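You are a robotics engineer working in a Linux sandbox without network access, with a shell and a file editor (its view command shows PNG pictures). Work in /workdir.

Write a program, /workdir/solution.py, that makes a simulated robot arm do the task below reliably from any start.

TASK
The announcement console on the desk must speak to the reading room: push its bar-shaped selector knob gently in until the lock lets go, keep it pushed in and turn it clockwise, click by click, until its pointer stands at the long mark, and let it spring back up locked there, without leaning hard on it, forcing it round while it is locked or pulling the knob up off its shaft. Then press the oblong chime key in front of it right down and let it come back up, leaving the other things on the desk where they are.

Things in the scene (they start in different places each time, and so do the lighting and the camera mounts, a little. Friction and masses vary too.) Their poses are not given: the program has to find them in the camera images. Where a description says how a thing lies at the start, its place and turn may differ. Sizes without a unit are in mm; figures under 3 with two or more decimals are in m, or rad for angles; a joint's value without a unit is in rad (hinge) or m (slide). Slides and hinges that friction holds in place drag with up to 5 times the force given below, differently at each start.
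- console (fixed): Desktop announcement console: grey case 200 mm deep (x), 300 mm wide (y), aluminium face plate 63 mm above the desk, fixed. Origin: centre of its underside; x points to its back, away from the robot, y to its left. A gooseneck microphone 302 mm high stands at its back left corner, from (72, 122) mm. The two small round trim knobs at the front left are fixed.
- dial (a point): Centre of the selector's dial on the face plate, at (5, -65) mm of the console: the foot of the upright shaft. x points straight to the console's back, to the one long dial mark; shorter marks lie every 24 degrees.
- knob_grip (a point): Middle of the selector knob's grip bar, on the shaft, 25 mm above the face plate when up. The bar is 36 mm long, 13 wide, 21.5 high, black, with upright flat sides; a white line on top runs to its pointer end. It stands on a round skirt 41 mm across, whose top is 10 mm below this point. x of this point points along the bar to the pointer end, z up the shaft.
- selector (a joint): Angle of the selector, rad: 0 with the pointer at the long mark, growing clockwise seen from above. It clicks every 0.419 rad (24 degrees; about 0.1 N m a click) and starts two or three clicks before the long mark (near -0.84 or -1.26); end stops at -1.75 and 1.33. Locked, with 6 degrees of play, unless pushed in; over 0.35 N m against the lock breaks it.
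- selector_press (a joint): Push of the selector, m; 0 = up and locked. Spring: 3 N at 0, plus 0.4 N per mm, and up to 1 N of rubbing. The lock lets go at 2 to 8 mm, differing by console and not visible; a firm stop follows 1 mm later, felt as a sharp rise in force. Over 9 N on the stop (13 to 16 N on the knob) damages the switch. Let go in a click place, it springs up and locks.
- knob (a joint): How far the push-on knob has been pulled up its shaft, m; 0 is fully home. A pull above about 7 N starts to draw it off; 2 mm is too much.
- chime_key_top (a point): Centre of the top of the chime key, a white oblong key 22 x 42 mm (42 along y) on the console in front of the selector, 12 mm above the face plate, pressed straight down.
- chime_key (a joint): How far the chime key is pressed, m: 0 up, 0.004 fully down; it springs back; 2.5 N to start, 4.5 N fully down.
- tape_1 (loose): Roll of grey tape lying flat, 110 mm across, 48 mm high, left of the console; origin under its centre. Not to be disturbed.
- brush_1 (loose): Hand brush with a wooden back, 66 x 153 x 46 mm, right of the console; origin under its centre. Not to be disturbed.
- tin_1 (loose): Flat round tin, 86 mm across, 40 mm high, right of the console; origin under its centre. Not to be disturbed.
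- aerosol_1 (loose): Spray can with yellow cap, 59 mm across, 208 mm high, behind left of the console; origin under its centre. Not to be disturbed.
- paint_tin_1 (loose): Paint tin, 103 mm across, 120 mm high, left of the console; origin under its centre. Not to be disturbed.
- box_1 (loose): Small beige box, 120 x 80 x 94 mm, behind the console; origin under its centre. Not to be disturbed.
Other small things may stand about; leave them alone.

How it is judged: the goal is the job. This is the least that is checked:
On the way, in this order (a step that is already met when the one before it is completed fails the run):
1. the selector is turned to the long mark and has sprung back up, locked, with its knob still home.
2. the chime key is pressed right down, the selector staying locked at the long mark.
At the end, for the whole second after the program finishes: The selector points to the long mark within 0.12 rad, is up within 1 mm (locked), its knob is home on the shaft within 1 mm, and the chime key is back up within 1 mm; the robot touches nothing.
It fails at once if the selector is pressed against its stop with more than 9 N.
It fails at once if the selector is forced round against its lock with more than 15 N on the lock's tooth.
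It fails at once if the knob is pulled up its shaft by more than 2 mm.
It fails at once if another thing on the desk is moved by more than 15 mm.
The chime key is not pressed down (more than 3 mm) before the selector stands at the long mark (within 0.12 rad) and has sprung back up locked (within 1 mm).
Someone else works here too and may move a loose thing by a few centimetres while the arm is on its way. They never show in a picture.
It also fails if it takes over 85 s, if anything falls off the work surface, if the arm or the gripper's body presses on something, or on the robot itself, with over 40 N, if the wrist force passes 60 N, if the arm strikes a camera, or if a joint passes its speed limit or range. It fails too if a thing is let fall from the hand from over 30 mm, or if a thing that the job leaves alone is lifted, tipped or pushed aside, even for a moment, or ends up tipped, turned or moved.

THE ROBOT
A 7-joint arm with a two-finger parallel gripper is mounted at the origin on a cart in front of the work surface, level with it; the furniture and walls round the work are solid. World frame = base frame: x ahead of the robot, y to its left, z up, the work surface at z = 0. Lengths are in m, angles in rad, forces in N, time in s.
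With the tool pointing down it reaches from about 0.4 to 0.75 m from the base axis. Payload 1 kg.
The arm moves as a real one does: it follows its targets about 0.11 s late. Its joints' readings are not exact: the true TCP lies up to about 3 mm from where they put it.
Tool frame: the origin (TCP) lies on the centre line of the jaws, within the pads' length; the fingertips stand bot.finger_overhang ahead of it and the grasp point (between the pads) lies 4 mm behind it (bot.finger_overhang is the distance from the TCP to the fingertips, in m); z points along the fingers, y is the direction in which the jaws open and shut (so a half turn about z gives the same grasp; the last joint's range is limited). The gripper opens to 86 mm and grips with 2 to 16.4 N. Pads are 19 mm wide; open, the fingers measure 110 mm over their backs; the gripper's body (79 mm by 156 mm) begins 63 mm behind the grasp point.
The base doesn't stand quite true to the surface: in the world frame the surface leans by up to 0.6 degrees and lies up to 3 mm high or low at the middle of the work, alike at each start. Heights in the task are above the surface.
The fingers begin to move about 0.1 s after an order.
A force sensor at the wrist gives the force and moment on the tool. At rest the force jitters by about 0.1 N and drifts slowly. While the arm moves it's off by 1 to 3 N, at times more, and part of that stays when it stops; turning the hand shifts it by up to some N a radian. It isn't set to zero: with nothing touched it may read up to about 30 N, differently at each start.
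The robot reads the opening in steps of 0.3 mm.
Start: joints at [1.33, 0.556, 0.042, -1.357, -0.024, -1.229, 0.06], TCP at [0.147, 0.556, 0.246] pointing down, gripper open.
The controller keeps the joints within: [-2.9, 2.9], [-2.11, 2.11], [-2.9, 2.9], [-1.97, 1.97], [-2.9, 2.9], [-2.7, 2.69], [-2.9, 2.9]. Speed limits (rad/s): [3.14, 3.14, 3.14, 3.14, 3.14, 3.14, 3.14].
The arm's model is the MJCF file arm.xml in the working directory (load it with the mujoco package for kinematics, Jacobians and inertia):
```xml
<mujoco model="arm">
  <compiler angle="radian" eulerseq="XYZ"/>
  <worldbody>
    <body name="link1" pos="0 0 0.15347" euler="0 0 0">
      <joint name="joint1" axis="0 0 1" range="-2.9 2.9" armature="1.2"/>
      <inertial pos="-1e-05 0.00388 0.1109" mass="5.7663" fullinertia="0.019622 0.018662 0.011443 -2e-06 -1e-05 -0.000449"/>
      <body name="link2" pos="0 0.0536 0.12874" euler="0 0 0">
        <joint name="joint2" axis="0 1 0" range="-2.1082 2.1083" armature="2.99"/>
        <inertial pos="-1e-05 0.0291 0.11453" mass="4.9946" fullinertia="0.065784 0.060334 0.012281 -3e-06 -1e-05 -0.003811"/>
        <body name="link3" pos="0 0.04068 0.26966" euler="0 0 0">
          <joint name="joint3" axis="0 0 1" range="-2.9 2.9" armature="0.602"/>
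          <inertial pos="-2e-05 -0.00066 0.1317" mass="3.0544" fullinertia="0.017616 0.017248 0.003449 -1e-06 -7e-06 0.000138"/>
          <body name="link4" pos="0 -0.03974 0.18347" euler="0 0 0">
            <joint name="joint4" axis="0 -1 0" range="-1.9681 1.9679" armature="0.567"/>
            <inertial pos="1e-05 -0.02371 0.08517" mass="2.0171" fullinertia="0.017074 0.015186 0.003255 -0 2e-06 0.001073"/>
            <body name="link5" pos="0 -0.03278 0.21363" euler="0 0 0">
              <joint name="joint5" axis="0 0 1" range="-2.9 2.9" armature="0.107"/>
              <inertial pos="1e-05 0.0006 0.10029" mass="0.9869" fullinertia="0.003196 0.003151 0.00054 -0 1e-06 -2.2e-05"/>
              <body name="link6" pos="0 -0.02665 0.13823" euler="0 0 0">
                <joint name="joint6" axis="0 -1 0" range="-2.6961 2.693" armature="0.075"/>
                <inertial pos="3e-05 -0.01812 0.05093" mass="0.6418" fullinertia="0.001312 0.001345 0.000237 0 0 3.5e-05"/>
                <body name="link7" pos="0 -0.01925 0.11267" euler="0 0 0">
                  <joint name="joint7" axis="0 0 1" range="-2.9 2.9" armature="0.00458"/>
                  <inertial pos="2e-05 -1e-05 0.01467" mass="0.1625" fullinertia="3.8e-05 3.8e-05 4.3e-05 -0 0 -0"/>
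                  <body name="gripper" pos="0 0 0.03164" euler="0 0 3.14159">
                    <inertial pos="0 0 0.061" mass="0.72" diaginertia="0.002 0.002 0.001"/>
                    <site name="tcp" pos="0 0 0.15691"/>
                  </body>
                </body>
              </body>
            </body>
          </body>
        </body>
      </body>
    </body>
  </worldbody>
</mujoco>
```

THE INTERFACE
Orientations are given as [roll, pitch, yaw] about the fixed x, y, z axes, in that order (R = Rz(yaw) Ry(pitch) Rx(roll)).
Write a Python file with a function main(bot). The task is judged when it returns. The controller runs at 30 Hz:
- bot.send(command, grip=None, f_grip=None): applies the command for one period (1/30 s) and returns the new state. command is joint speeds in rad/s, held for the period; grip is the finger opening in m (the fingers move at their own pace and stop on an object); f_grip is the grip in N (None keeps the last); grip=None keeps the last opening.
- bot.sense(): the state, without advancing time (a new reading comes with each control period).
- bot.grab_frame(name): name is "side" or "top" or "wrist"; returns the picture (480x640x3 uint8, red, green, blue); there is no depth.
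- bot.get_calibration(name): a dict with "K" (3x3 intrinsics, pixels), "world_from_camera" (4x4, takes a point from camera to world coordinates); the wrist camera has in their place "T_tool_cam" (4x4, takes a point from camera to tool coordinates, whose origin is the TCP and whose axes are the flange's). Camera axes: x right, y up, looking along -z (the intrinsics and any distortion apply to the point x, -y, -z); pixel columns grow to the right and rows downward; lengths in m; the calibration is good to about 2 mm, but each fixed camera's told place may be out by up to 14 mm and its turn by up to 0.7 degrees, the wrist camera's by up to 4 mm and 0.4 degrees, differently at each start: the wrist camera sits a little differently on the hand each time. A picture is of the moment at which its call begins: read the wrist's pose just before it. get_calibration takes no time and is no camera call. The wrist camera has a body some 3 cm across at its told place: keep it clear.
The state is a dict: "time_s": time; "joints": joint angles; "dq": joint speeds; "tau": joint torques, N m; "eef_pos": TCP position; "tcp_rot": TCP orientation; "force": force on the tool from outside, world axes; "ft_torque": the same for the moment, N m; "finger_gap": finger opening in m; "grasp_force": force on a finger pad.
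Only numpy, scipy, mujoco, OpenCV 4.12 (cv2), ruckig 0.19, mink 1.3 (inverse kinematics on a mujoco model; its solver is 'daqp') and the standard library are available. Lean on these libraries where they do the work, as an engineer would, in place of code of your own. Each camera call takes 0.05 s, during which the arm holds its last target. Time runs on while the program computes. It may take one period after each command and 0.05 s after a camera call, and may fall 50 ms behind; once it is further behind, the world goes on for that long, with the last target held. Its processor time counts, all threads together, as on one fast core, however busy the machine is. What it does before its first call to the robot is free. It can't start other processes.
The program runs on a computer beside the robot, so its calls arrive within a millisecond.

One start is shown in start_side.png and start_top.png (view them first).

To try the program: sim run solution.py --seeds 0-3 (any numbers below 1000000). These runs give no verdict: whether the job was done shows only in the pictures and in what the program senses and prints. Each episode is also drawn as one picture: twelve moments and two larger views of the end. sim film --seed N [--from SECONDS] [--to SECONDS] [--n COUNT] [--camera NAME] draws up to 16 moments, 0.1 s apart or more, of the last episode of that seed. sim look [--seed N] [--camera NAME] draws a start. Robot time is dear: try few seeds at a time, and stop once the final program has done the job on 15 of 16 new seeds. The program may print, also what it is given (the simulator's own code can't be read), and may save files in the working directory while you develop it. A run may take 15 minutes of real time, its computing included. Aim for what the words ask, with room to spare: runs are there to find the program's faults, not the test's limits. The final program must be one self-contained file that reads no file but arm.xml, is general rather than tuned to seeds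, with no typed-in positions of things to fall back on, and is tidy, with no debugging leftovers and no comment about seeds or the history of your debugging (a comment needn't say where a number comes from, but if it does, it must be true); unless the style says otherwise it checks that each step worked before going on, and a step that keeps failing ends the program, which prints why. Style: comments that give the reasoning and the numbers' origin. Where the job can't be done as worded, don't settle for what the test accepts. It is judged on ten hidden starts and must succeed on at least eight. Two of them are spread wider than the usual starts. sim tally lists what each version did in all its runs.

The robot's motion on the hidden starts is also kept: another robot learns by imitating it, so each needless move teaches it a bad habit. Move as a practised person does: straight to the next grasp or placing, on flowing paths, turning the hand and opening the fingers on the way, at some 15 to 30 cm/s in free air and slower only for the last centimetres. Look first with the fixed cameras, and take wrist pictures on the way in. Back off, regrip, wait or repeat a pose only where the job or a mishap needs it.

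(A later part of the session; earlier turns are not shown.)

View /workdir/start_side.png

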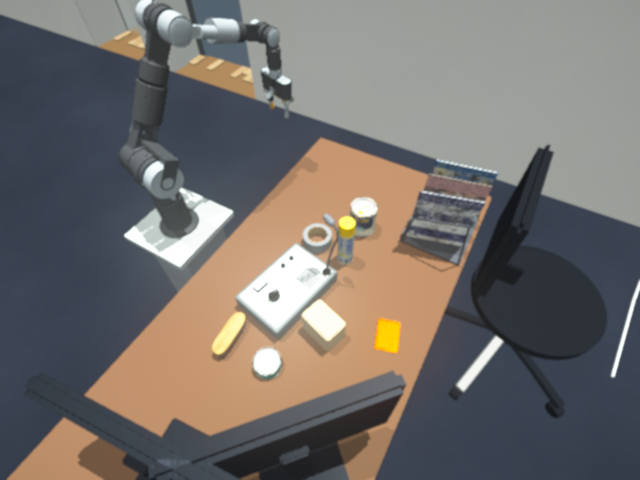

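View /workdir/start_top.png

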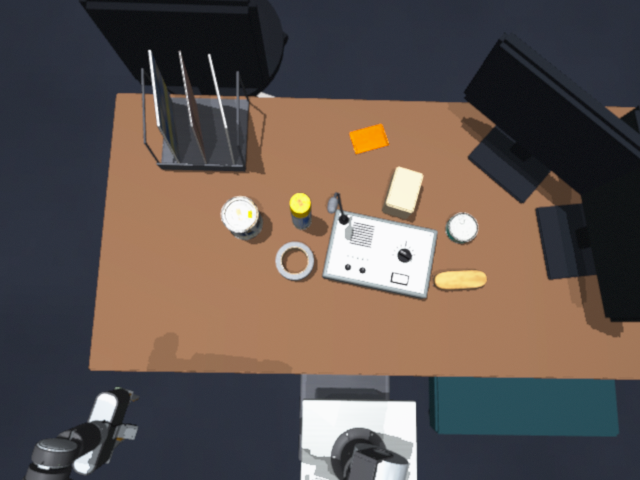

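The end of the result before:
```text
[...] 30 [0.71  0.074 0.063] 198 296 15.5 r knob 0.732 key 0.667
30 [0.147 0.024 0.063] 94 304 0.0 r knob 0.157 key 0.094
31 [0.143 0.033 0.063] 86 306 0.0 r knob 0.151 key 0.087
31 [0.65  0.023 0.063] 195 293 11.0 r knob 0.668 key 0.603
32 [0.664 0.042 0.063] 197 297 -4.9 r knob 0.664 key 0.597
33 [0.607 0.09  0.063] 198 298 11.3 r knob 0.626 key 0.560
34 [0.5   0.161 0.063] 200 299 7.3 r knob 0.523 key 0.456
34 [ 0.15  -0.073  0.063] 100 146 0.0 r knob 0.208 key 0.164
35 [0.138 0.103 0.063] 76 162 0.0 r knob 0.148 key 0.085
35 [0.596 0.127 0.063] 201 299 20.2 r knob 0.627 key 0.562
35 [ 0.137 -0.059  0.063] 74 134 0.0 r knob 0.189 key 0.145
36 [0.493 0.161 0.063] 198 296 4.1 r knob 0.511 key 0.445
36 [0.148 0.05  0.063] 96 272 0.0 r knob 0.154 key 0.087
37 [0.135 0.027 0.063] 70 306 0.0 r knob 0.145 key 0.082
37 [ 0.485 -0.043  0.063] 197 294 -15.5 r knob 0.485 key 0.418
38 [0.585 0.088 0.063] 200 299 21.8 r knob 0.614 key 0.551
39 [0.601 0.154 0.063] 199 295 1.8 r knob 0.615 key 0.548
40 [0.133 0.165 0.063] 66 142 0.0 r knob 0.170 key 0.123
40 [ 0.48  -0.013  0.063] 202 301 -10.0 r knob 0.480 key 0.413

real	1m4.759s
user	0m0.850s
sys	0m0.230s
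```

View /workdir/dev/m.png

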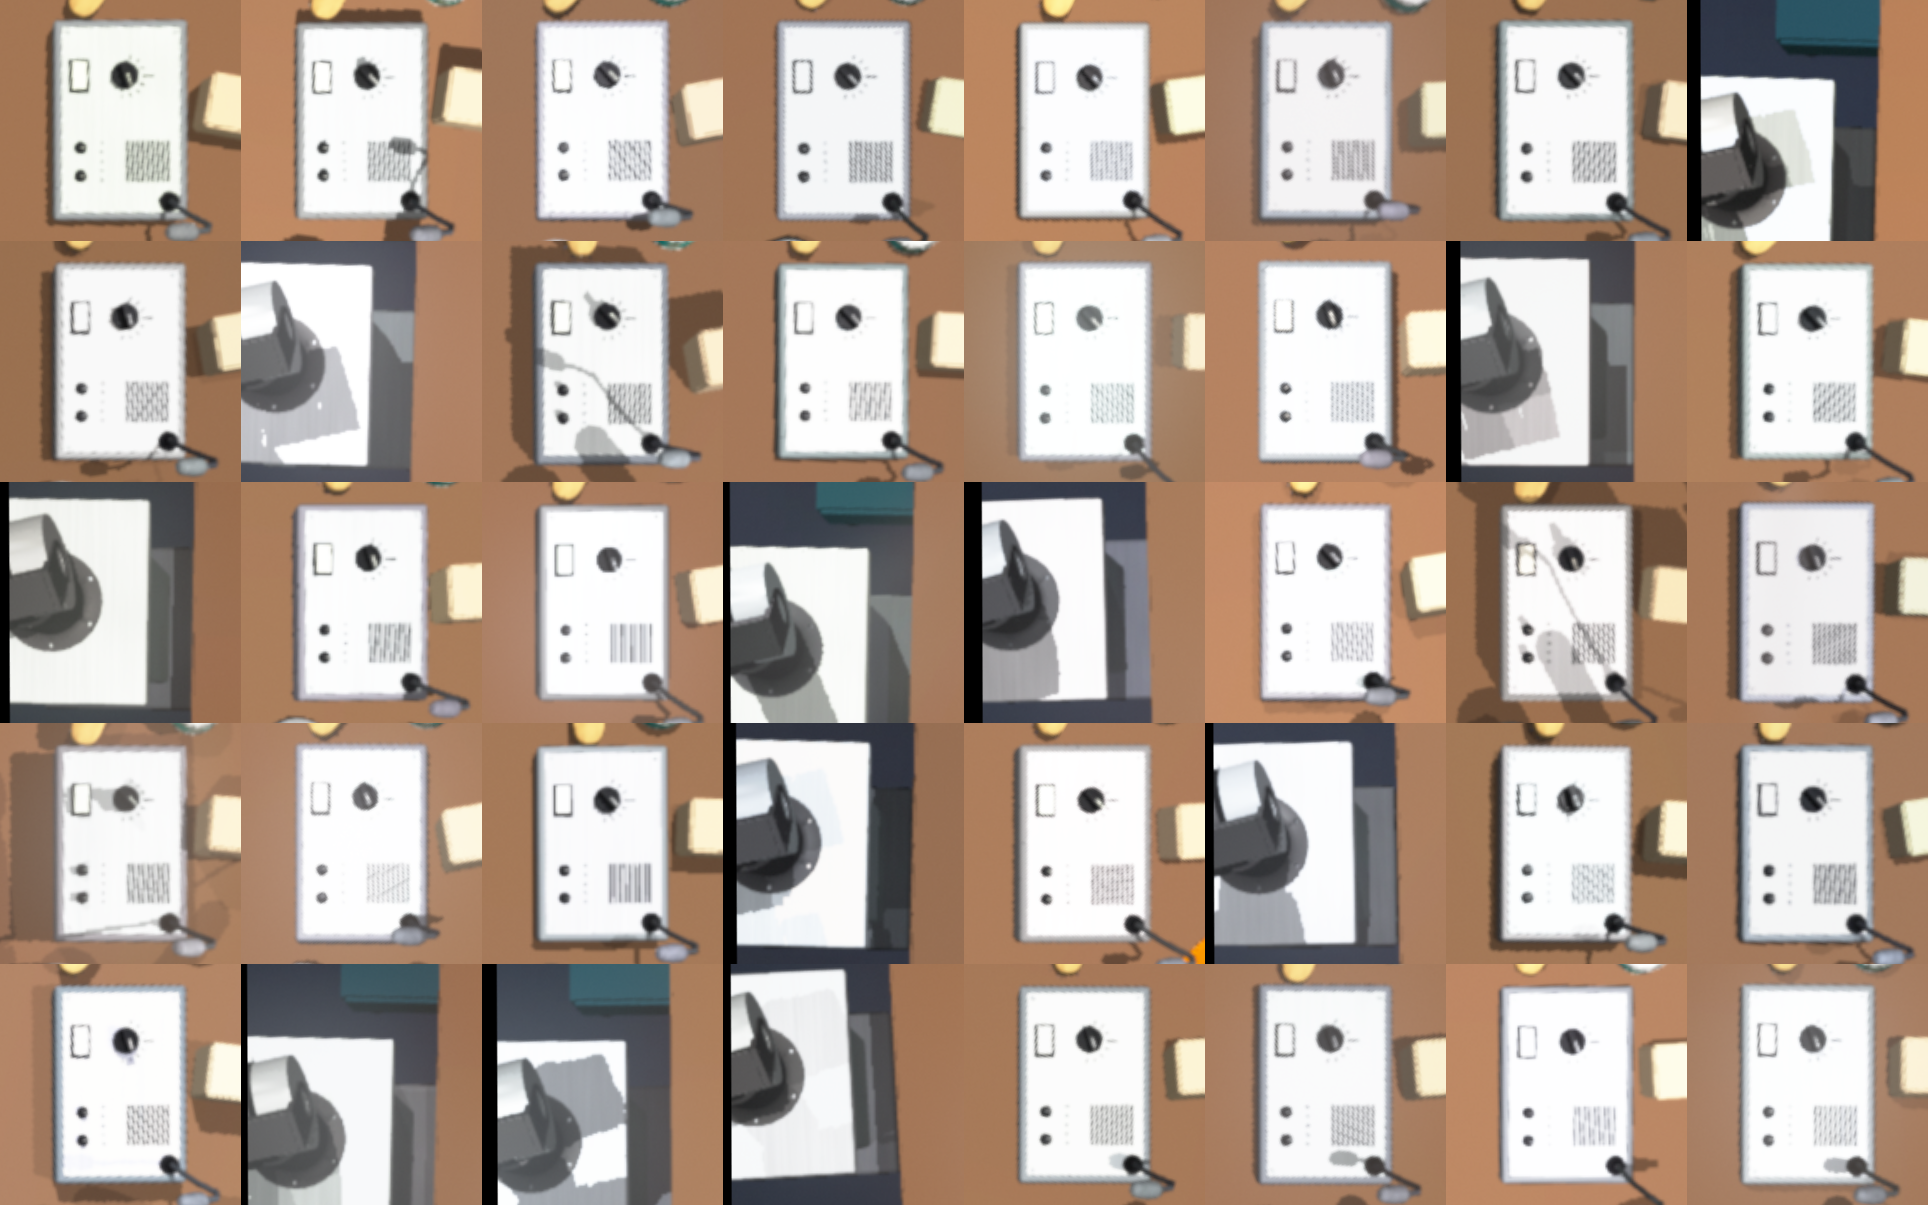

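```bash
cd /workdir; cat > dev/base.py <<'E'
import numpy as np, cv2, pickle, time, mujoco, mink
from scipy.spatial.transform import Rotation as Rot
cv2.setNumThreads(1)
def rectify(img,K,T,centre,yaw,half,res):
    n=int(round(half/res)); c,s=np.cos(yaw)*res,np.sin(yaw)*res
    A=np.array([[c,-s,centre[0]-n*(c-s)],[s,c,centre[1]-n*(s+c)],[0,0,centre[2]],[0,0,1]])
    H=K@np.diag([1,-1,-1])@np.linalg.inv(T)[:3]@A
    return cv2.warpPerspective(img,H,(2*n+1,)*2,flags=cv2.INTER_LINEAR|cv2.WARP_INVERSE_MAP),A
def Rz(a): return Rot.from_euler('z',a).as_matrix()
def find(im,c):
    r,A=rectify(im,c['K'],c['world_from_camera'],(0.6,0,0.063),0,0.4,0.002)
    hsv=cv2.cvtColor(r,cv2.COLOR_RGB2HSV)
    m=((hsv[...,1]<40)&(hsv[...,2]>100)).astype(np.uint8)
    cs,_=cv2.findContours(m,cv2.RETR_EXTERNAL,cv2.CHAIN_APPROX_SIMPLE); cv2.drawContours(m,cs,-1,1,-1)
    m=cv2.morphologyEx(m,cv2.MORPH_OPEN,cv2.getStructuringElement(cv2.MORPH_ELLIPSE,(65,65)))
    cs,_=cv2.findContours(m,cv2.RETR_EXTERNAL,cv2.CHAIN_APPROX_SIMPLE)
    (u,v),(w,h),a=cv2.minAreaRect(max(cs,key=cv2.contourArea))
    if w>h: w,h,a=h,w,a+90
    return (A@[u,v,1])[:3],np.radians((a+90)%180-90)
class Arm:
    def __init__(s,bot):
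        s.m=mujoco.MjModel.from_xml_path('arm.xml'); s.c=mink.Configuration(s.m)
        s.t=mink.FrameTask('tcp','site',1.,0.3); s.po=mink.PostureTask(s.m,[0,0,3e-3,0,0,0,0],gain=0.05); s.po.set_target(np.zeros(7))
        s.lim=[mink.ConfigurationLimit(s.m)]
        s.bot=bot; s.s=bot.sense(); s.c.update(s.s['joints']); s.p=s.s['eef_pos'].copy(); s.yaw=s.s['tcp_rot'][2]; s.log=[]; s.pics=[]; s.g=None; s.f=None; s.tag=''
    def step(s,p,yaw):
        s.p,s.yaw=np.array(p),yaw
        s.t.set_target(mink.SE3.from_rotation_and_translation(mink.SO3.from_rpy_radians(np.pi,0,yaw),s.p))
        q0=s.c.q.copy()
        for _ in range(2): s.c.integrate_inplace(mink.solve_ik(s.c,[s.t,s.po],1/30,'daqp',damping=1e-7,limits=s.lim),1/30)
        s.s=s.bot.send((s.c.q-q0)*30,s.g,s.f); s.log.append(dict(s.s,qc=s.c.q.copy(),pc=s.p,yc=yaw,tag=s.tag))
    def move(s,p,yaw,T):
        p0,y0=s.p,s.yaw; n=int(T*30)
        for i in range(1,n+1):
            u=i/n; u=u**3*(10-15*u+6*u*u); s.step(p0+(p-p0)*u,y0+(yaw-y0)*u)
    def wait(s,T):
        for i in range(int(T*30)): s.step(s.p,s.yaw)
    def pic(s): st=s.bot.sense(); s.pics.append((st,s.bot.grab_frame('wrist')))
E
cat dev/base.py > dev/p1.py; cat >> dev/p1.py <<'E'
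def main(bot):
    a=Arm(bot); top=bot.grab_frame('top'); c,y=find(top,bot.get_calibration('top')); print(c,y)
    side=bot.grab_frame('side')
    k=c+Rz(y)@[.005,-.065,0]; a.pic(); a.wait(0.5); a.g=0.05
    a.move(a.p+[0,0,.12],a.yaw,1); a.pic()
    a.move(np.r_[k[:2],.35],y+1.05,3); a.pic()
    for z in (.25,.18,.14,.12):
        a.move(np.r_[k[:2],z],y+1.05,.8); a.wait(.6); a.pic()
    a.move(a.p,y+.5,1); a.wait(.4);a.pic(); a.move(a.p,y,1); a.wait(.5); a.pic()
    a.g=0.03; a.wait(.7); a.pic(); a.g=0; a.wait(.7); a.pic()
    for d in (1,-1):
        for i in range(60): a.step(a.p+[0,0,d*.005/30],a.yaw)
        a.wait(.5)
    pickle.dump(dict(log=a.log,pics=a.pics,c=c,y=y,cal={n:bot.get_calibration(n) for n in ('wrist','top','side')},top=top,side=side),open('dev/p1_%d.pkl'%(c[0]*1000),'wb'))
E
sim run dev/p1.py --seeds 1; ls dev
cat > dev/v1.py <<'E'
import pickle,glob,cv2,numpy as np
np.set_printoptions(precision=2,suppress=True,linewidth=200)
d=pickle.load(open(glob.glob('dev/p1_*.pkl')[0],'rb'))
im=[p[1][...,::-1] for p in d['pics']][2:]
cv2.imwrite('dev/m.png',np.vstack([np.hstack(im[i:i+3]) for i in (0,3,6)]))
for l in d['log'][::6]: print('%.2f'%l['time_s'],l['pc']*1e3,(l['eef_pos']-l['pc'])*1e3,((l['joints']-l['qc'])*1e3).round(1),l['force'],l['ft_torque'],'%.1f'%(l['finger_gap']*1e3))
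E
python dev/v1.py; python -c "import matplotlib"
```

View /workdir/dev/m.png

```text
seed 1: ran (21.35 s)
  peaks (forces smoothed over 0.04 s; joint_speed as a share of its limit): {'wrist_N': 1.84, 'joint_speed': 0.34}
  printed:
    [0.49286157 0.0068923  0.063     ] -0.12435497552070499
seed 1 drawn, picture: /workdir/pics/film_3_1.png
1 run
base.py
look_47584.pkl
look_73662.pkl
m.png
p0.py
p1.py
p1_492.pkl
t1.py
top
z.png
0.18 [144.94 555.44 239.68] [0.09 0.39 0.38] [ -4.    6.7   4.3  13.7   0.9 -18.   -1. ] [  2.45 -13.33  -5.91] [-0.14  0.04 -0.16] 85.5
0.38 [144.94 555.44 239.68] [1.72 2.53 4.11] [-6.6 -4.6  9.7  5.1 -8.  -1.6  4.5] [  2.05 -13.78  -5.75] [-0.14  0.05 -0.16] 85.5
0.58 [144.94 555.44 239.68] [1.76 1.14 5.9 ] [-3.6 -9.3  4.1  1.8 -5.3 -0.2  2.6] [  2.46 -13.37  -5.75] [-0.15  0.02 -0.14] 85.5
0.78 [144.94 555.44 241.98] [1.54 0.39 4.04] [-1.8 -9.   1.3 -3.7 -3.9  5.8  1.3] [  2.48 -13.71  -6.14] [-0.16  0.04 -0.15] 83.5
0.98 [144.94 555.44 264.86] [ 0.93 -1.75 -9.87] [ -1.    0.1   0.1 -29.6  -2.9  35.1   0.7] [  2.88 -13.95  -6.77] [-0.17  0.05 -0.14] 53.6
1.18 [144.94 555.44 307.15] [  1.25  -0.99 -16.48] [ -0.4   0.2  -0.9 -48.   -2.6  57.7   0.4] [  1.21 -14.07  -6.97] [-0.17  0.03 -0.15] 50.0
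1.38 [144.94 555.44 345.05] [  1.42  -0.87 -10.92] [ -0.1  -7.4  -1.5 -44.   -2.7  49.5   0.2] [  3.44 -13.19  -4.95] [-0.17  0.03 -0.15] 50.0
1.58 [144.94 555.44 359.36] [ 1.44 -1.02  2.23] [ -0.1 -12.3  -1.7 -14.3  -2.7  16.6   0.2] [  2.21 -13.14  -6.02] [-0.17  0.07 -0.15] 50.0
1.83 [145.23 554.94 359.67] [ 0.83 -0.83  6.88] [  0.5 -11.   -1.3   1.1  -2.3   0.1   0.4] [  2.41 -13.78  -5.8 ] [-0.16  0.04 -0.14] 50.0
2.03 [148.92 548.37 359.57] [-3.03  5.15  7.85] [ 8.9 -0.8 -0.7 20.6 -2.2 -7.4  2.9] [  2.43 -13.13  -5.74] [-0.13  0.06 -0.15] 50.0
2.23 [159.52 529.51 359.27] [-6.53 10.97  7.38] [ 18.4  10.5  -1.4  37.   -2.2 -13.5   8.1] [  3.78 -12.93  -6.48] [-0.15  0.06 -0.17] 50.0
2.43 [178.65 495.46 358.73] [-10.05  18.42   7.61] [ 30.5  21.9  -1.6  54.3  -2.3 -18.9  16.4] [  1.51 -14.63  -5.83] [-0.14  0.06 -0.15] 50.0
2.63 [206.35 446.16 357.95] [-14.03  26.05   8.  ] [ 47.7  29.1  -1.9  63.9  -2.5 -20.3  28.7] [  2.63 -13.2   -5.05] [-0.13  0.07 -0.17] 50.0
2.83 [241.42 383.74 356.97] [-17.36  32.29   8.39] [ 69.   28.8  -2.2  61.8  -2.5 -17.2  45.6] [  2.65 -13.95  -5.1 ] [-0.16  0.07 -0.17] 50.0
3.03 [281.73 312.01 355.84] [-19.72  36.38   8.65] [ 91.9  19.3  -2.7  48.2  -2.6 -11.6  65.4] [  2.63 -14.61  -6.09] [-0.15  0.05 -0.19] 50.0
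3.23 [324.53 235.83 354.64] [-20.95  37.99   8.75] [109.4   1.2  -3.2  26.2  -2.6  -6.5  81.6] [  2.96 -13.1   -7.68] [-0.15  0.07 -0.2 ] 50.0
3.43 [366.83 160.55 353.45] [-20.89  37.     8.77] [112.3 -20.3  -3.7   1.5  -2.7  -2.7  85.4] [  2.93 -14.42  -4.68] [-0.15  0.07 -0.19] 50.0
3.63 [405.67  91.42 352.36] [-22.32  32.25   9.34] [ 98.3 -45.1  -4.  -26.8  -2.9   2.1  74.4] [  2.85 -14.02  -7.75] [-0.15  0.07 -0.2 ] 50.0
3.83 [438.49  33.02 351.44] [-19.16  26.75   9.43] [ 74.8 -52.4  -4.4 -38.5  -2.9   7.8  55.3] [  1.81 -13.86  -6.54] [-0.13  0.09 -0.21] 50.0
4.03 [463.41 -11.33 350.74] [-15.35  19.06   9.47] [ 50.1 -50.   -5.  -39.   -2.9   9.7  36. ] [  1.81 -12.87  -6.69] [-0.16  0.06 -0.21] 50.0
4.23 [479.62 -40.18 350.28] [-11.14  10.79   9.41] [ 28.9 -41.7  -5.4 -30.7  -2.8   8.9  20.3] [  2.43 -14.78  -6.49] [-0.15  0.06 -0.21] 50.0
4.43 [487.65 -54.47 350.06] [-5.96  3.32  8.03] [ 12.8 -26.5  -5.5 -15.   -2.6   4.8   8.8] [  1.97 -14.56  -5.36] [-0.14  0.06 -0.22] 50.0
4.63 [489.72 -58.16 350.  ] [-2.29 -1.49  6.44] [  2.9 -14.4  -5.7  -2.7  -1.9   1.3   1.8] [  2.56 -14.03  -5.79] [-0.14  0.07 -0.21] 50.0
4.88 [489.76 -58.23 346.45] [-0.87 -1.25  9.54] [  0.7 -12.7  -2.6   8.9  -1.7  -9.5  -0. ] [  1.72 -14.06  -5.76] [-0.12  0.08 -0.22] 50.0
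5.08 [489.76 -58.23 315.34] [ 1.79 -1.36 27.16] [  0.5 -21.6  -2.   47.7  -1.9 -50.1  -0. ] [  0.88 -13.41  -5.21] [-0.12  0.09 -0.21] 50.0
5.28 [489.76 -58.23 270.99] [ 2.04 -1.32 29.6 ] [  0.3 -27.2  -1.8  48.4  -1.8 -59.6   0. ] [  1.21 -14.96  -6.57] [-0.13  0.07 -0.21] 50.0
5.48 [489.76 -58.23 250.51] [ 1.5  -1.25 14.01] [  0.2 -15.9  -1.7  18.8  -1.7 -23.3   0. ] [  1.75 -13.87  -6.35] [-0.11  0.07 -0.2 ] 50.0
5.68 [489.76 -58.23 250.  ] [ 1.7  -1.31  7.06] [  0.4 -10.8  -1.9   4.9  -1.9  -1.9  -0. ] [  1.72 -14.03  -5.81] [-0.12  0.08 -0.2 ] 50.0
5.88 [489.76 -58.23 250.  ] [ 1.2  -1.4   6.34] [  0.2 -10.7  -1.9   2.8  -1.9  -0.3  -0.1] [  1.72 -14.06  -5.74] [-0.13  0.08 -0.2 ] 50.0
6.08 [489.76 -58.23 250.  ] [ 0.84 -1.61  6.02] [ -0.3 -10.7  -1.9   1.9  -1.8  -0.1  -0.1] [  1.87 -14.16  -5.63] [-0.13  0.07 -0.2 ] 50.0
6.33 [489.76 -58.23 247.52] [ 0.92 -1.34  8.23] [ -0.5 -13.   -1.    5.2  -1.9  -5.5  -0.1] [  1.52 -14.04  -5.86] [-0.13  0.09 -0.21] 50.0
6.53 [489.76 -58.23 225.74] [ 1.54 -1.37 19.56] [ -0.5 -25.4  -1.   22.2  -2.  -32.4  -0. ] [  1.87 -13.97  -5.25] [-0.13  0.1  -0.21] 50.0
6.73 [489.76 -58.23 194.69] [ 1.3  -1.26 20.89] [ -0.5 -28.5  -0.8  22.6  -2.  -39.1  -0. ] [  1.45 -15.69  -4.76] [-0.14  0.08 -0.2 ] 50.0
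6.93 [489.76 -58.23 180.36] [ 0.82 -1.16 10.  ] [ -0.6 -15.7  -0.7   7.4  -2.  -14.4  -0. ] [  0.71 -13.98  -6.29] [-0.14  0.08 -0.21] 50.0
7.13 [489.76 -58.23 180.  ] [ 1.86 -1.25  6.12] [ -0.4 -10.9  -0.8   2.2  -2.1  -0.6  -0.1] [  1.67 -13.88  -5.41] [-0.12  0.07 -0.21] 50.0
7.33 [489.76 -58.23 180.  ] [ 1.84 -1.24  5.98] [ -0.4 -10.8  -0.8   1.7  -2.1   0.   -0.1] [  1.71 -14.18  -5.69] [-0.13  0.1  -0.21] 50.0
7.53 [489.76 -58.23 180.  ] [ 1.71 -1.21  5.88] [ -0.4 -10.8  -0.8   1.5  -2.1   0.   -0.1] [  1.69 -14.19  -5.88] [-0.14  0.08 -0.22] 50.0
7.78 [489.76 -58.23 178.58] [ 1.74 -1.19  7.23] [ -0.4 -12.7  -0.8   3.   -2.   -3.   -0.1] [  1.66 -14.42  -5.52] [-0.13  0.07 -0.22] 50.0
7.98 [489.76 -58.23 166.14] [ 2.15 -1.23 13.68] [ -0.4 -21.5  -0.8  10.5  -2.1 -18.   -0.1] [  1.49 -14.09  -4.74] [-0.13  0.09 -0.21] 50.0
8.18 [489.76 -58.23 148.4 ] [ 1.84 -1.17 14.11] [ -0.4 -22.5  -0.7  10.7  -2.1 -21.6  -0.1] [  1.83 -14.05  -6.14] [-0.12  0.07 -0.21] 50.0
8.38 [489.76 -58.23 140.2 ] [ 1.69 -1.13  8.06] [ -0.5 -13.9  -0.6   4.2  -2.1  -7.8  -0.1] [  1.57 -14.28  -5.39] [-0.13  0.08 -0.2 ] 50.0
8.58 [489.76 -58.23 140.  ] [ 2.3  -1.19  5.94] [ -0.4 -10.8  -0.6   1.8  -2.2  -0.3  -0.1] [  1.76 -13.9   -5.73] [-0.12  0.07 -0.22] 50.0
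8.78 [489.76 -58.23 140.  ] [ 2.43 -1.19  5.95] [ -0.4 -10.8  -0.6   1.8  -2.2   0.1  -0.1] [  1.75 -14.04  -5.7 ] [-0.15  0.07 -0.21] 50.0
8.98 [489.76 -58.23 140.  ] [ 2.36 -1.17  5.9 ] [ -0.4 -10.8  -0.6   1.8  -2.2   0.   -0.1] [  1.64 -14.03  -5.71] [-0.12  0.09 -0.2 ] 50.0
9.23 [489.76 -58.23 139.29] [ 1.75 -1.42  6.36] [ -0.4 -11.8  -1.3   1.5  -2.1  -1.7  -0.1] [  1.81 -13.91  -5.5 ] [-0.12  0.08 -0.21] 50.0
9.43 [489.76 -58.23 133.07] [ 2.17 -1.68  9.76] [ -0.3 -16.8  -1.8   4.9  -2.2  -8.8  -0.1] [  1.7  -13.83  -5.39] [-0.11  0.07 -0.22] 50.0
9.63 [489.76 -58.23 124.2 ] [ 2.06 -1.69  9.99] [ -0.4 -17.1  -1.7   5.3  -2.2 -10.6  -0.1] [  1.51 -14.15  -5.68] [-0.14  0.08 -0.22] 50.0
9.83 [489.76 -58.23 120.1 ] [ 2.   -1.68  6.97] [ -0.4 -12.4  -1.7   2.6  -2.2  -3.8  -0.1] [  1.92 -14.17  -5.63] [-0.13  0.09 -0.21] 50.0
10.03 [489.76 -58.23 120.  ] [ 2.32 -1.72  5.92] [ -0.4 -10.8  -1.7   1.6  -2.3  -0.1  -0.1] [  1.78 -14.12  -5.77] [-0.13  0.07 -0.23] 50.0
10.23 [489.76 -58.23 120.  ] [ 2.37 -1.73  5.92] [ -0.4 -10.8  -1.7   1.6  -2.2   0.   -0.1] [  1.79 -14.15  -5.54] [-0.11  0.08 -0.21] 50.0
10.43 [489.76 -58.23 120.  ] [ 2.34 -1.72  5.9 ] [ -0.4 -10.8  -1.7   1.6  -2.2   0.   -0.1] [  1.81 -14.11  -5.54] [-0.13  0.07 -0.22] 50.0
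10.68 [489.76 -58.23 120.  ] [ 2.33 -1.76  5.9 ] [ -0.5 -10.8  -1.7   1.5  -2.3   0.  -10.6] [  1.72 -14.21  -5.71] [-0.11  0.08 -0.21] 50.0
10.88 [489.76 -58.23 120.  ] [ 2.35 -1.76  5.9 ] [ -0.9 -10.9  -1.1   1.4  -2.7   0.1 -62.2] [  1.47 -14.22  -5.88] [-0.11  0.08 -0.22] 50.0
11.08 [489.76 -58.23 120.  ] [ 2.36 -1.52  5.9 ] [  -0.9  -11.1   -0.3    1.1   -3.3    0.1 -101.3] [  0.31 -14.47  -4.57] [-0.12  0.11 -0.2 ] 50.0
11.28 [489.76 -58.23 120.  ] [ 2.41 -1.23  5.9 ] [ -0.5 -11.2  -0.1   1.   -3.5   0.2 -83.7] [  1.16 -13.4   -5.48] [-0.07  0.09 -0.24] 50.0
11.48 [489.76 -58.23 120.  ] [ 2.4 -1.2  5.9] [ -0.2 -11.1  -0.5   1.2  -3.2   0.1 -27.7] [  0.9  -14.06  -5.97] [-0.08  0.11 -0.25] 50.0
11.68 [489.76 -58.23 120.  ] [ 2.41 -1.21  5.9 ] [  0.2 -10.9  -1.1   1.4  -2.8   0.1  -2.1] [  0.77 -14.3   -5.88] [-0.07  0.1  -0.24] 50.0
11.88 [489.76 -58.23 120.  ] [ 2.41 -1.2   5.9 ] [  0.4 -10.9  -1.4   1.4  -2.5   0.1  -0.3] [  0.79 -14.06  -5.79] [-0.09  0.11 -0.25] 50.0
12.13 [489.76 -58.23 120.  ] [ 2.41 -1.18  5.9 ] [  0.5 -10.8  -1.5   1.5  -2.5   0.1  -8.1] [  0.82 -14.11  -5.93] [-0.1   0.1  -0.26] 50.0
12.33 [489.76 -58.23 120.  ] [ 2.41 -1.18  5.9 ] [  0.2 -10.9  -1.    1.4  -2.8   0.1 -55.4] [  1.24 -14.57  -5.84] [-0.06  0.1  -0.23] 50.0
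12.53 [489.76 -58.23 120.  ] [ 2.25 -1.87  5.99] [ -0.4 -11.1  -1.6   1.2  -3.3   0.1 -91. ] [  0.23 -14.27  -5.09] [-0.06  0.1  -0.23] 50.0
12.73 [489.76 -58.23 120.  ] [ 2.16 -2.04  6.  ] [ -0.4 -11.1  -1.8   1.1  -3.4   0.1 -75.1] [ -0.03 -14.42  -4.96] [-0.04  0.11 -0.22] 50.0
12.93 [489.76 -58.23 120.  ] [ 2.17 -2.05  6.  ] [ -0.1 -11.   -2.3   1.2  -3.1   0.1 -24.1] [  0.68 -13.43  -5.38] [-0.01  0.09 -0.22] 50.0
13.13 [489.76 -58.23 120.  ] [ 2.17 -2.06  6.01] [  0.3 -10.9  -2.8   1.4  -2.7   0.1  -1.4] [  0.14 -13.5   -5.47] [-0.05  0.09 -0.2 ] 50.0
13.33 [489.76 -58.23 120.  ] [ 2.18 -2.06  6.01] [  0.4 -10.9  -3.1   1.5  -2.5   0.1  -0.1] [  0.14 -13.55  -5.73] [-0.06  0.09 -0.2 ] 50.0
13.58 [489.76 -58.23 120.  ] [ 2.17 -2.05  6.01] [  0.6 -10.8  -3.3   1.5  -2.4   0.1   0. ] [ -0.05 -13.66  -5.71] [-0.03  0.08 -0.22] 50.0
13.78 [489.76 -58.23 120.  ] [ 2.17 -2.05  6.01] [  0.6 -10.8  -3.4   1.5  -2.3   0.   -0. ] [  0.06 -13.6   -5.72] [-0.01  0.12 -0.21] 34.3
13.98 [489.76 -58.23 120.  ] [ 2.18 -2.05  6.01] [  0.7 -10.8  -3.4   1.5  -2.3   0.   -0.1] [  0.12 -13.55  -5.64] [-0.04  0.1  -0.22] 30.2
14.18 [489.76 -58.23 120.  ] [ 2.19 -1.94  5.98] [  0.5 -10.8  -3.    1.4  -2.4   0.1  -0.1] [  0.65 -13.83  -5.33] [-0.02  0.07 -0.21] 29.9
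14.43 [489.76 -58.23 120.  ] [ 1.9  -1.23  5.67] [  0.7 -10.7  -1.9   0.7  -2.3   0.   -0.1] [  0.   -13.54  -5.93] [-0.04  0.11 -0.21] 27.8
14.63 [489.76 -58.23 120.  ] [ 1.92 -1.23  5.67] [  0.7 -10.7  -1.9   0.7  -2.3   0.   -0.1] [  0.13 -13.68  -5.89] [-0.03  0.11 -0.21] 1.8
14.83 [489.76 -58.23 120.  ] [ 1.94 -1.23  5.7 ] [  0.7 -10.8  -1.9   0.7  -2.3   0.1   0.3] [  0.09 -13.59  -5.8 ] [-0.02  0.1  -0.2 ] 0.6
15.08 [489.76 -58.23 120.17] [ 1.87 -1.66  5.52] [ -0.2 -10.5  -1.9   0.6  -2.3   0.4   0.3] [  0.07 -13.72  -5.78] [-0.03  0.11 -0.21] 0.6
15.28 [489.76 -58.23 121.17] [ 1.99 -1.2   4.46] [-0.2 -8.9 -1.  -0.4 -2.2  2.9  0.3] [  0.   -13.49  -6.02] [-0.04  0.1  -0.2 ] 0.6
15.48 [489.76 -58.23 122.17] [ 1.16 -1.16  3.46] [-0.2 -7.4 -1.  -1.2 -2.3  2.5  0.3] [  0.21 -13.75  -5.78] [-0.03  0.08 -0.21] 0.6
15.68 [489.76 -58.23 123.17] [ 0.2  -1.11  2.48] [-0.2 -5.8 -1.  -2.1 -2.3  1.8  0.3] [  0.07 -13.49  -6.12] [-0.02  0.09 -0.19] 0.6
15.88 [489.76 -58.23 124.17] [ 0.38 -0.99  3.02] [-0.2 -6.8 -1.  -1.8 -1.6  1.4  0.3] [ -0.11 -13.67  -5.91] [-0.02  0.1  -0.21] 0.6
16.08 [489.76 -58.23 125.17] [ 1.73 -1.1   4.67] [-0.2 -9.2 -1.   0.1 -1.6  1.3  0.3] [ -0.16 -13.98  -6.14] [-0.04  0.09 -0.22] 0.6
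16.28 [489.76 -58.23 126.17] [ 2.08 -1.13  5.12] [-0.2 -9.8 -1.   0.6 -1.6  1.3  0.3] [  0.01 -13.57  -6.06] [-0.04  0.11 -0.21] 0.6
16.48 [489.76 -58.23 127.17] [ 2.18 -1.15  5.24] [ -0.2 -10.   -1.    0.8  -1.6   1.3   0.3] [ -0.16 -13.77  -5.92] [-0.03  0.1  -0.19] 0.6
16.68 [489.76 -58.23 128.17] [ 2.21 -1.15  5.28] [ -0.2 -10.   -1.    0.8  -1.6   1.3   0.3] [  0.05 -13.58  -5.74] [-0.03  0.09 -0.2 ] 0.6
16.88 [489.76 -58.23 129.17] [ 2.21 -1.15  5.28] [ -0.2 -10.   -1.    0.9  -1.6   1.3   0.3] [  0.07 -13.66  -5.91] [-0.03  0.09 -0.21] 0.6
17.08 [489.76 -58.23 130.  ] [ 2.21 -1.15  5.45] [ -0.2 -10.3  -1.    1.   -1.6   0.8   0.3] [ -0.07 -13.73  -6.01] [-0.03  0.1  -0.19] 0.6
17.28 [489.76 -58.23 130.  ] [ 2.21 -1.16  5.79] [ -0.2 -10.8  -1.    1.4  -1.6   0.    0.3] [  0.14 -13.58  -5.91] [-0.03  0.08 -0.2 ] 0.6
17.48 [489.76 -58.23 130.  ] [ 2.21 -1.15  5.79] [ -0.2 -10.8  -1.    1.4  -1.6   0.    0.3] [  0.04 -13.53  -5.95] [-0.03  0.11 -0.2 ] 0.6
17.68 [489.76 -58.23 129.33] [ 2.22 -1.16  6.47] [ -0.2 -11.8  -1.    2.   -1.6  -1.6   0.3] [ -0.11 -13.55  -5.93] [-0.03  0.1  -0.22] 0.6
17.88 [489.76 -58.23 128.33] [ 2.32 -1.17  7.46] [ -0.3 -13.4  -1.1   2.9  -1.6  -3.6   0.3] [  0.23 -13.47  -5.68] [-0.02  0.11 -0.21] 0.6
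18.08 [489.76 -58.23 127.33] [ 3.54 -1.25  8.47] [ -0.3 -14.9  -1.    3.9  -1.6  -2.2   0.3] [  0.21 -13.55  -5.93] [-0.03  0.1  -0.21] 0.6
18.28 [489.76 -58.23 126.33] [ 4.43 -1.45  9.18] [ -0.2 -15.7  -1.1   5.   -2.3  -1.6   0.3] [  0.12 -13.52  -5.48] [-0.04  0.1  -0.22] 0.6
18.48 [489.76 -58.23 125.33] [ 3.57 -1.37  7.51] [ -0.2 -12.8  -1.    4.   -2.3  -1.5   0.3] [ -0.29 -13.63  -5.57] [-0.04  0.1  -0.21] 0.6
18.68 [489.76 -58.23 124.33] [ 2.73 -1.3   6.63] [ -0.2 -11.8  -1.    2.6  -2.3  -1.3  -0.1] [  0.23 -13.81  -5.63] [-0.03  0.08 -0.23] 0.6
18.88 [489.76 -58.23 123.33] [ 2.46 -1.29  6.4 ] [ -0.2 -11.6  -1.    2.1  -2.3  -1.2  -0.1] [  0.15 -13.71  -5.56] [-0.01  0.1  -0.22] 0.6
19.08 [489.76 -58.23 122.33] [ 2.38 -1.29  6.34] [ -0.2 -11.5  -1.    1.9  -2.3  -1.2  -0.1] [  0.21 -13.81  -5.8 ] [-0.04  0.09 -0.19] 0.6
19.28 [489.76 -58.23 121.33] [ 2.25 -1.62  6.36] [ -0.2 -11.5  -1.7   1.9  -2.3  -1.3  -0.1] [  0.31 -13.62  -5.92] [-0.01  0.1  -0.2 ] 0.6
19.48 [489.76 -58.23 120.33] [ 2.24 -1.73  6.37] [ -0.2 -11.5  -1.9   1.9  -2.3  -1.2  -0.1] [  0.09 -13.87  -5.87] [-0.03  0.11 -0.21] 0.6
19.68 [489.76 -58.23 120.  ] [ 2.17 -1.74  5.86] [ -0.2 -10.7  -1.9   1.4  -2.3  -0.2  -0.1] [ -0.16 -13.75  -5.85] [-0.03  0.09 -0.23] 0.6
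19.88 [489.76 -58.23 120.  ] [ 2.22 -1.75  5.85] [ -0.2 -10.7  -1.9   1.4  -2.3   0.   -0.1] [  0.17 -13.66  -5.77] [-0.01  0.09 -0.19] 0.6
Traceback (most recent call last):
  File "<string>", line 1, in <module>
    import matplotlib
ModuleNotFoundError: No module named 'matplotlib'
```

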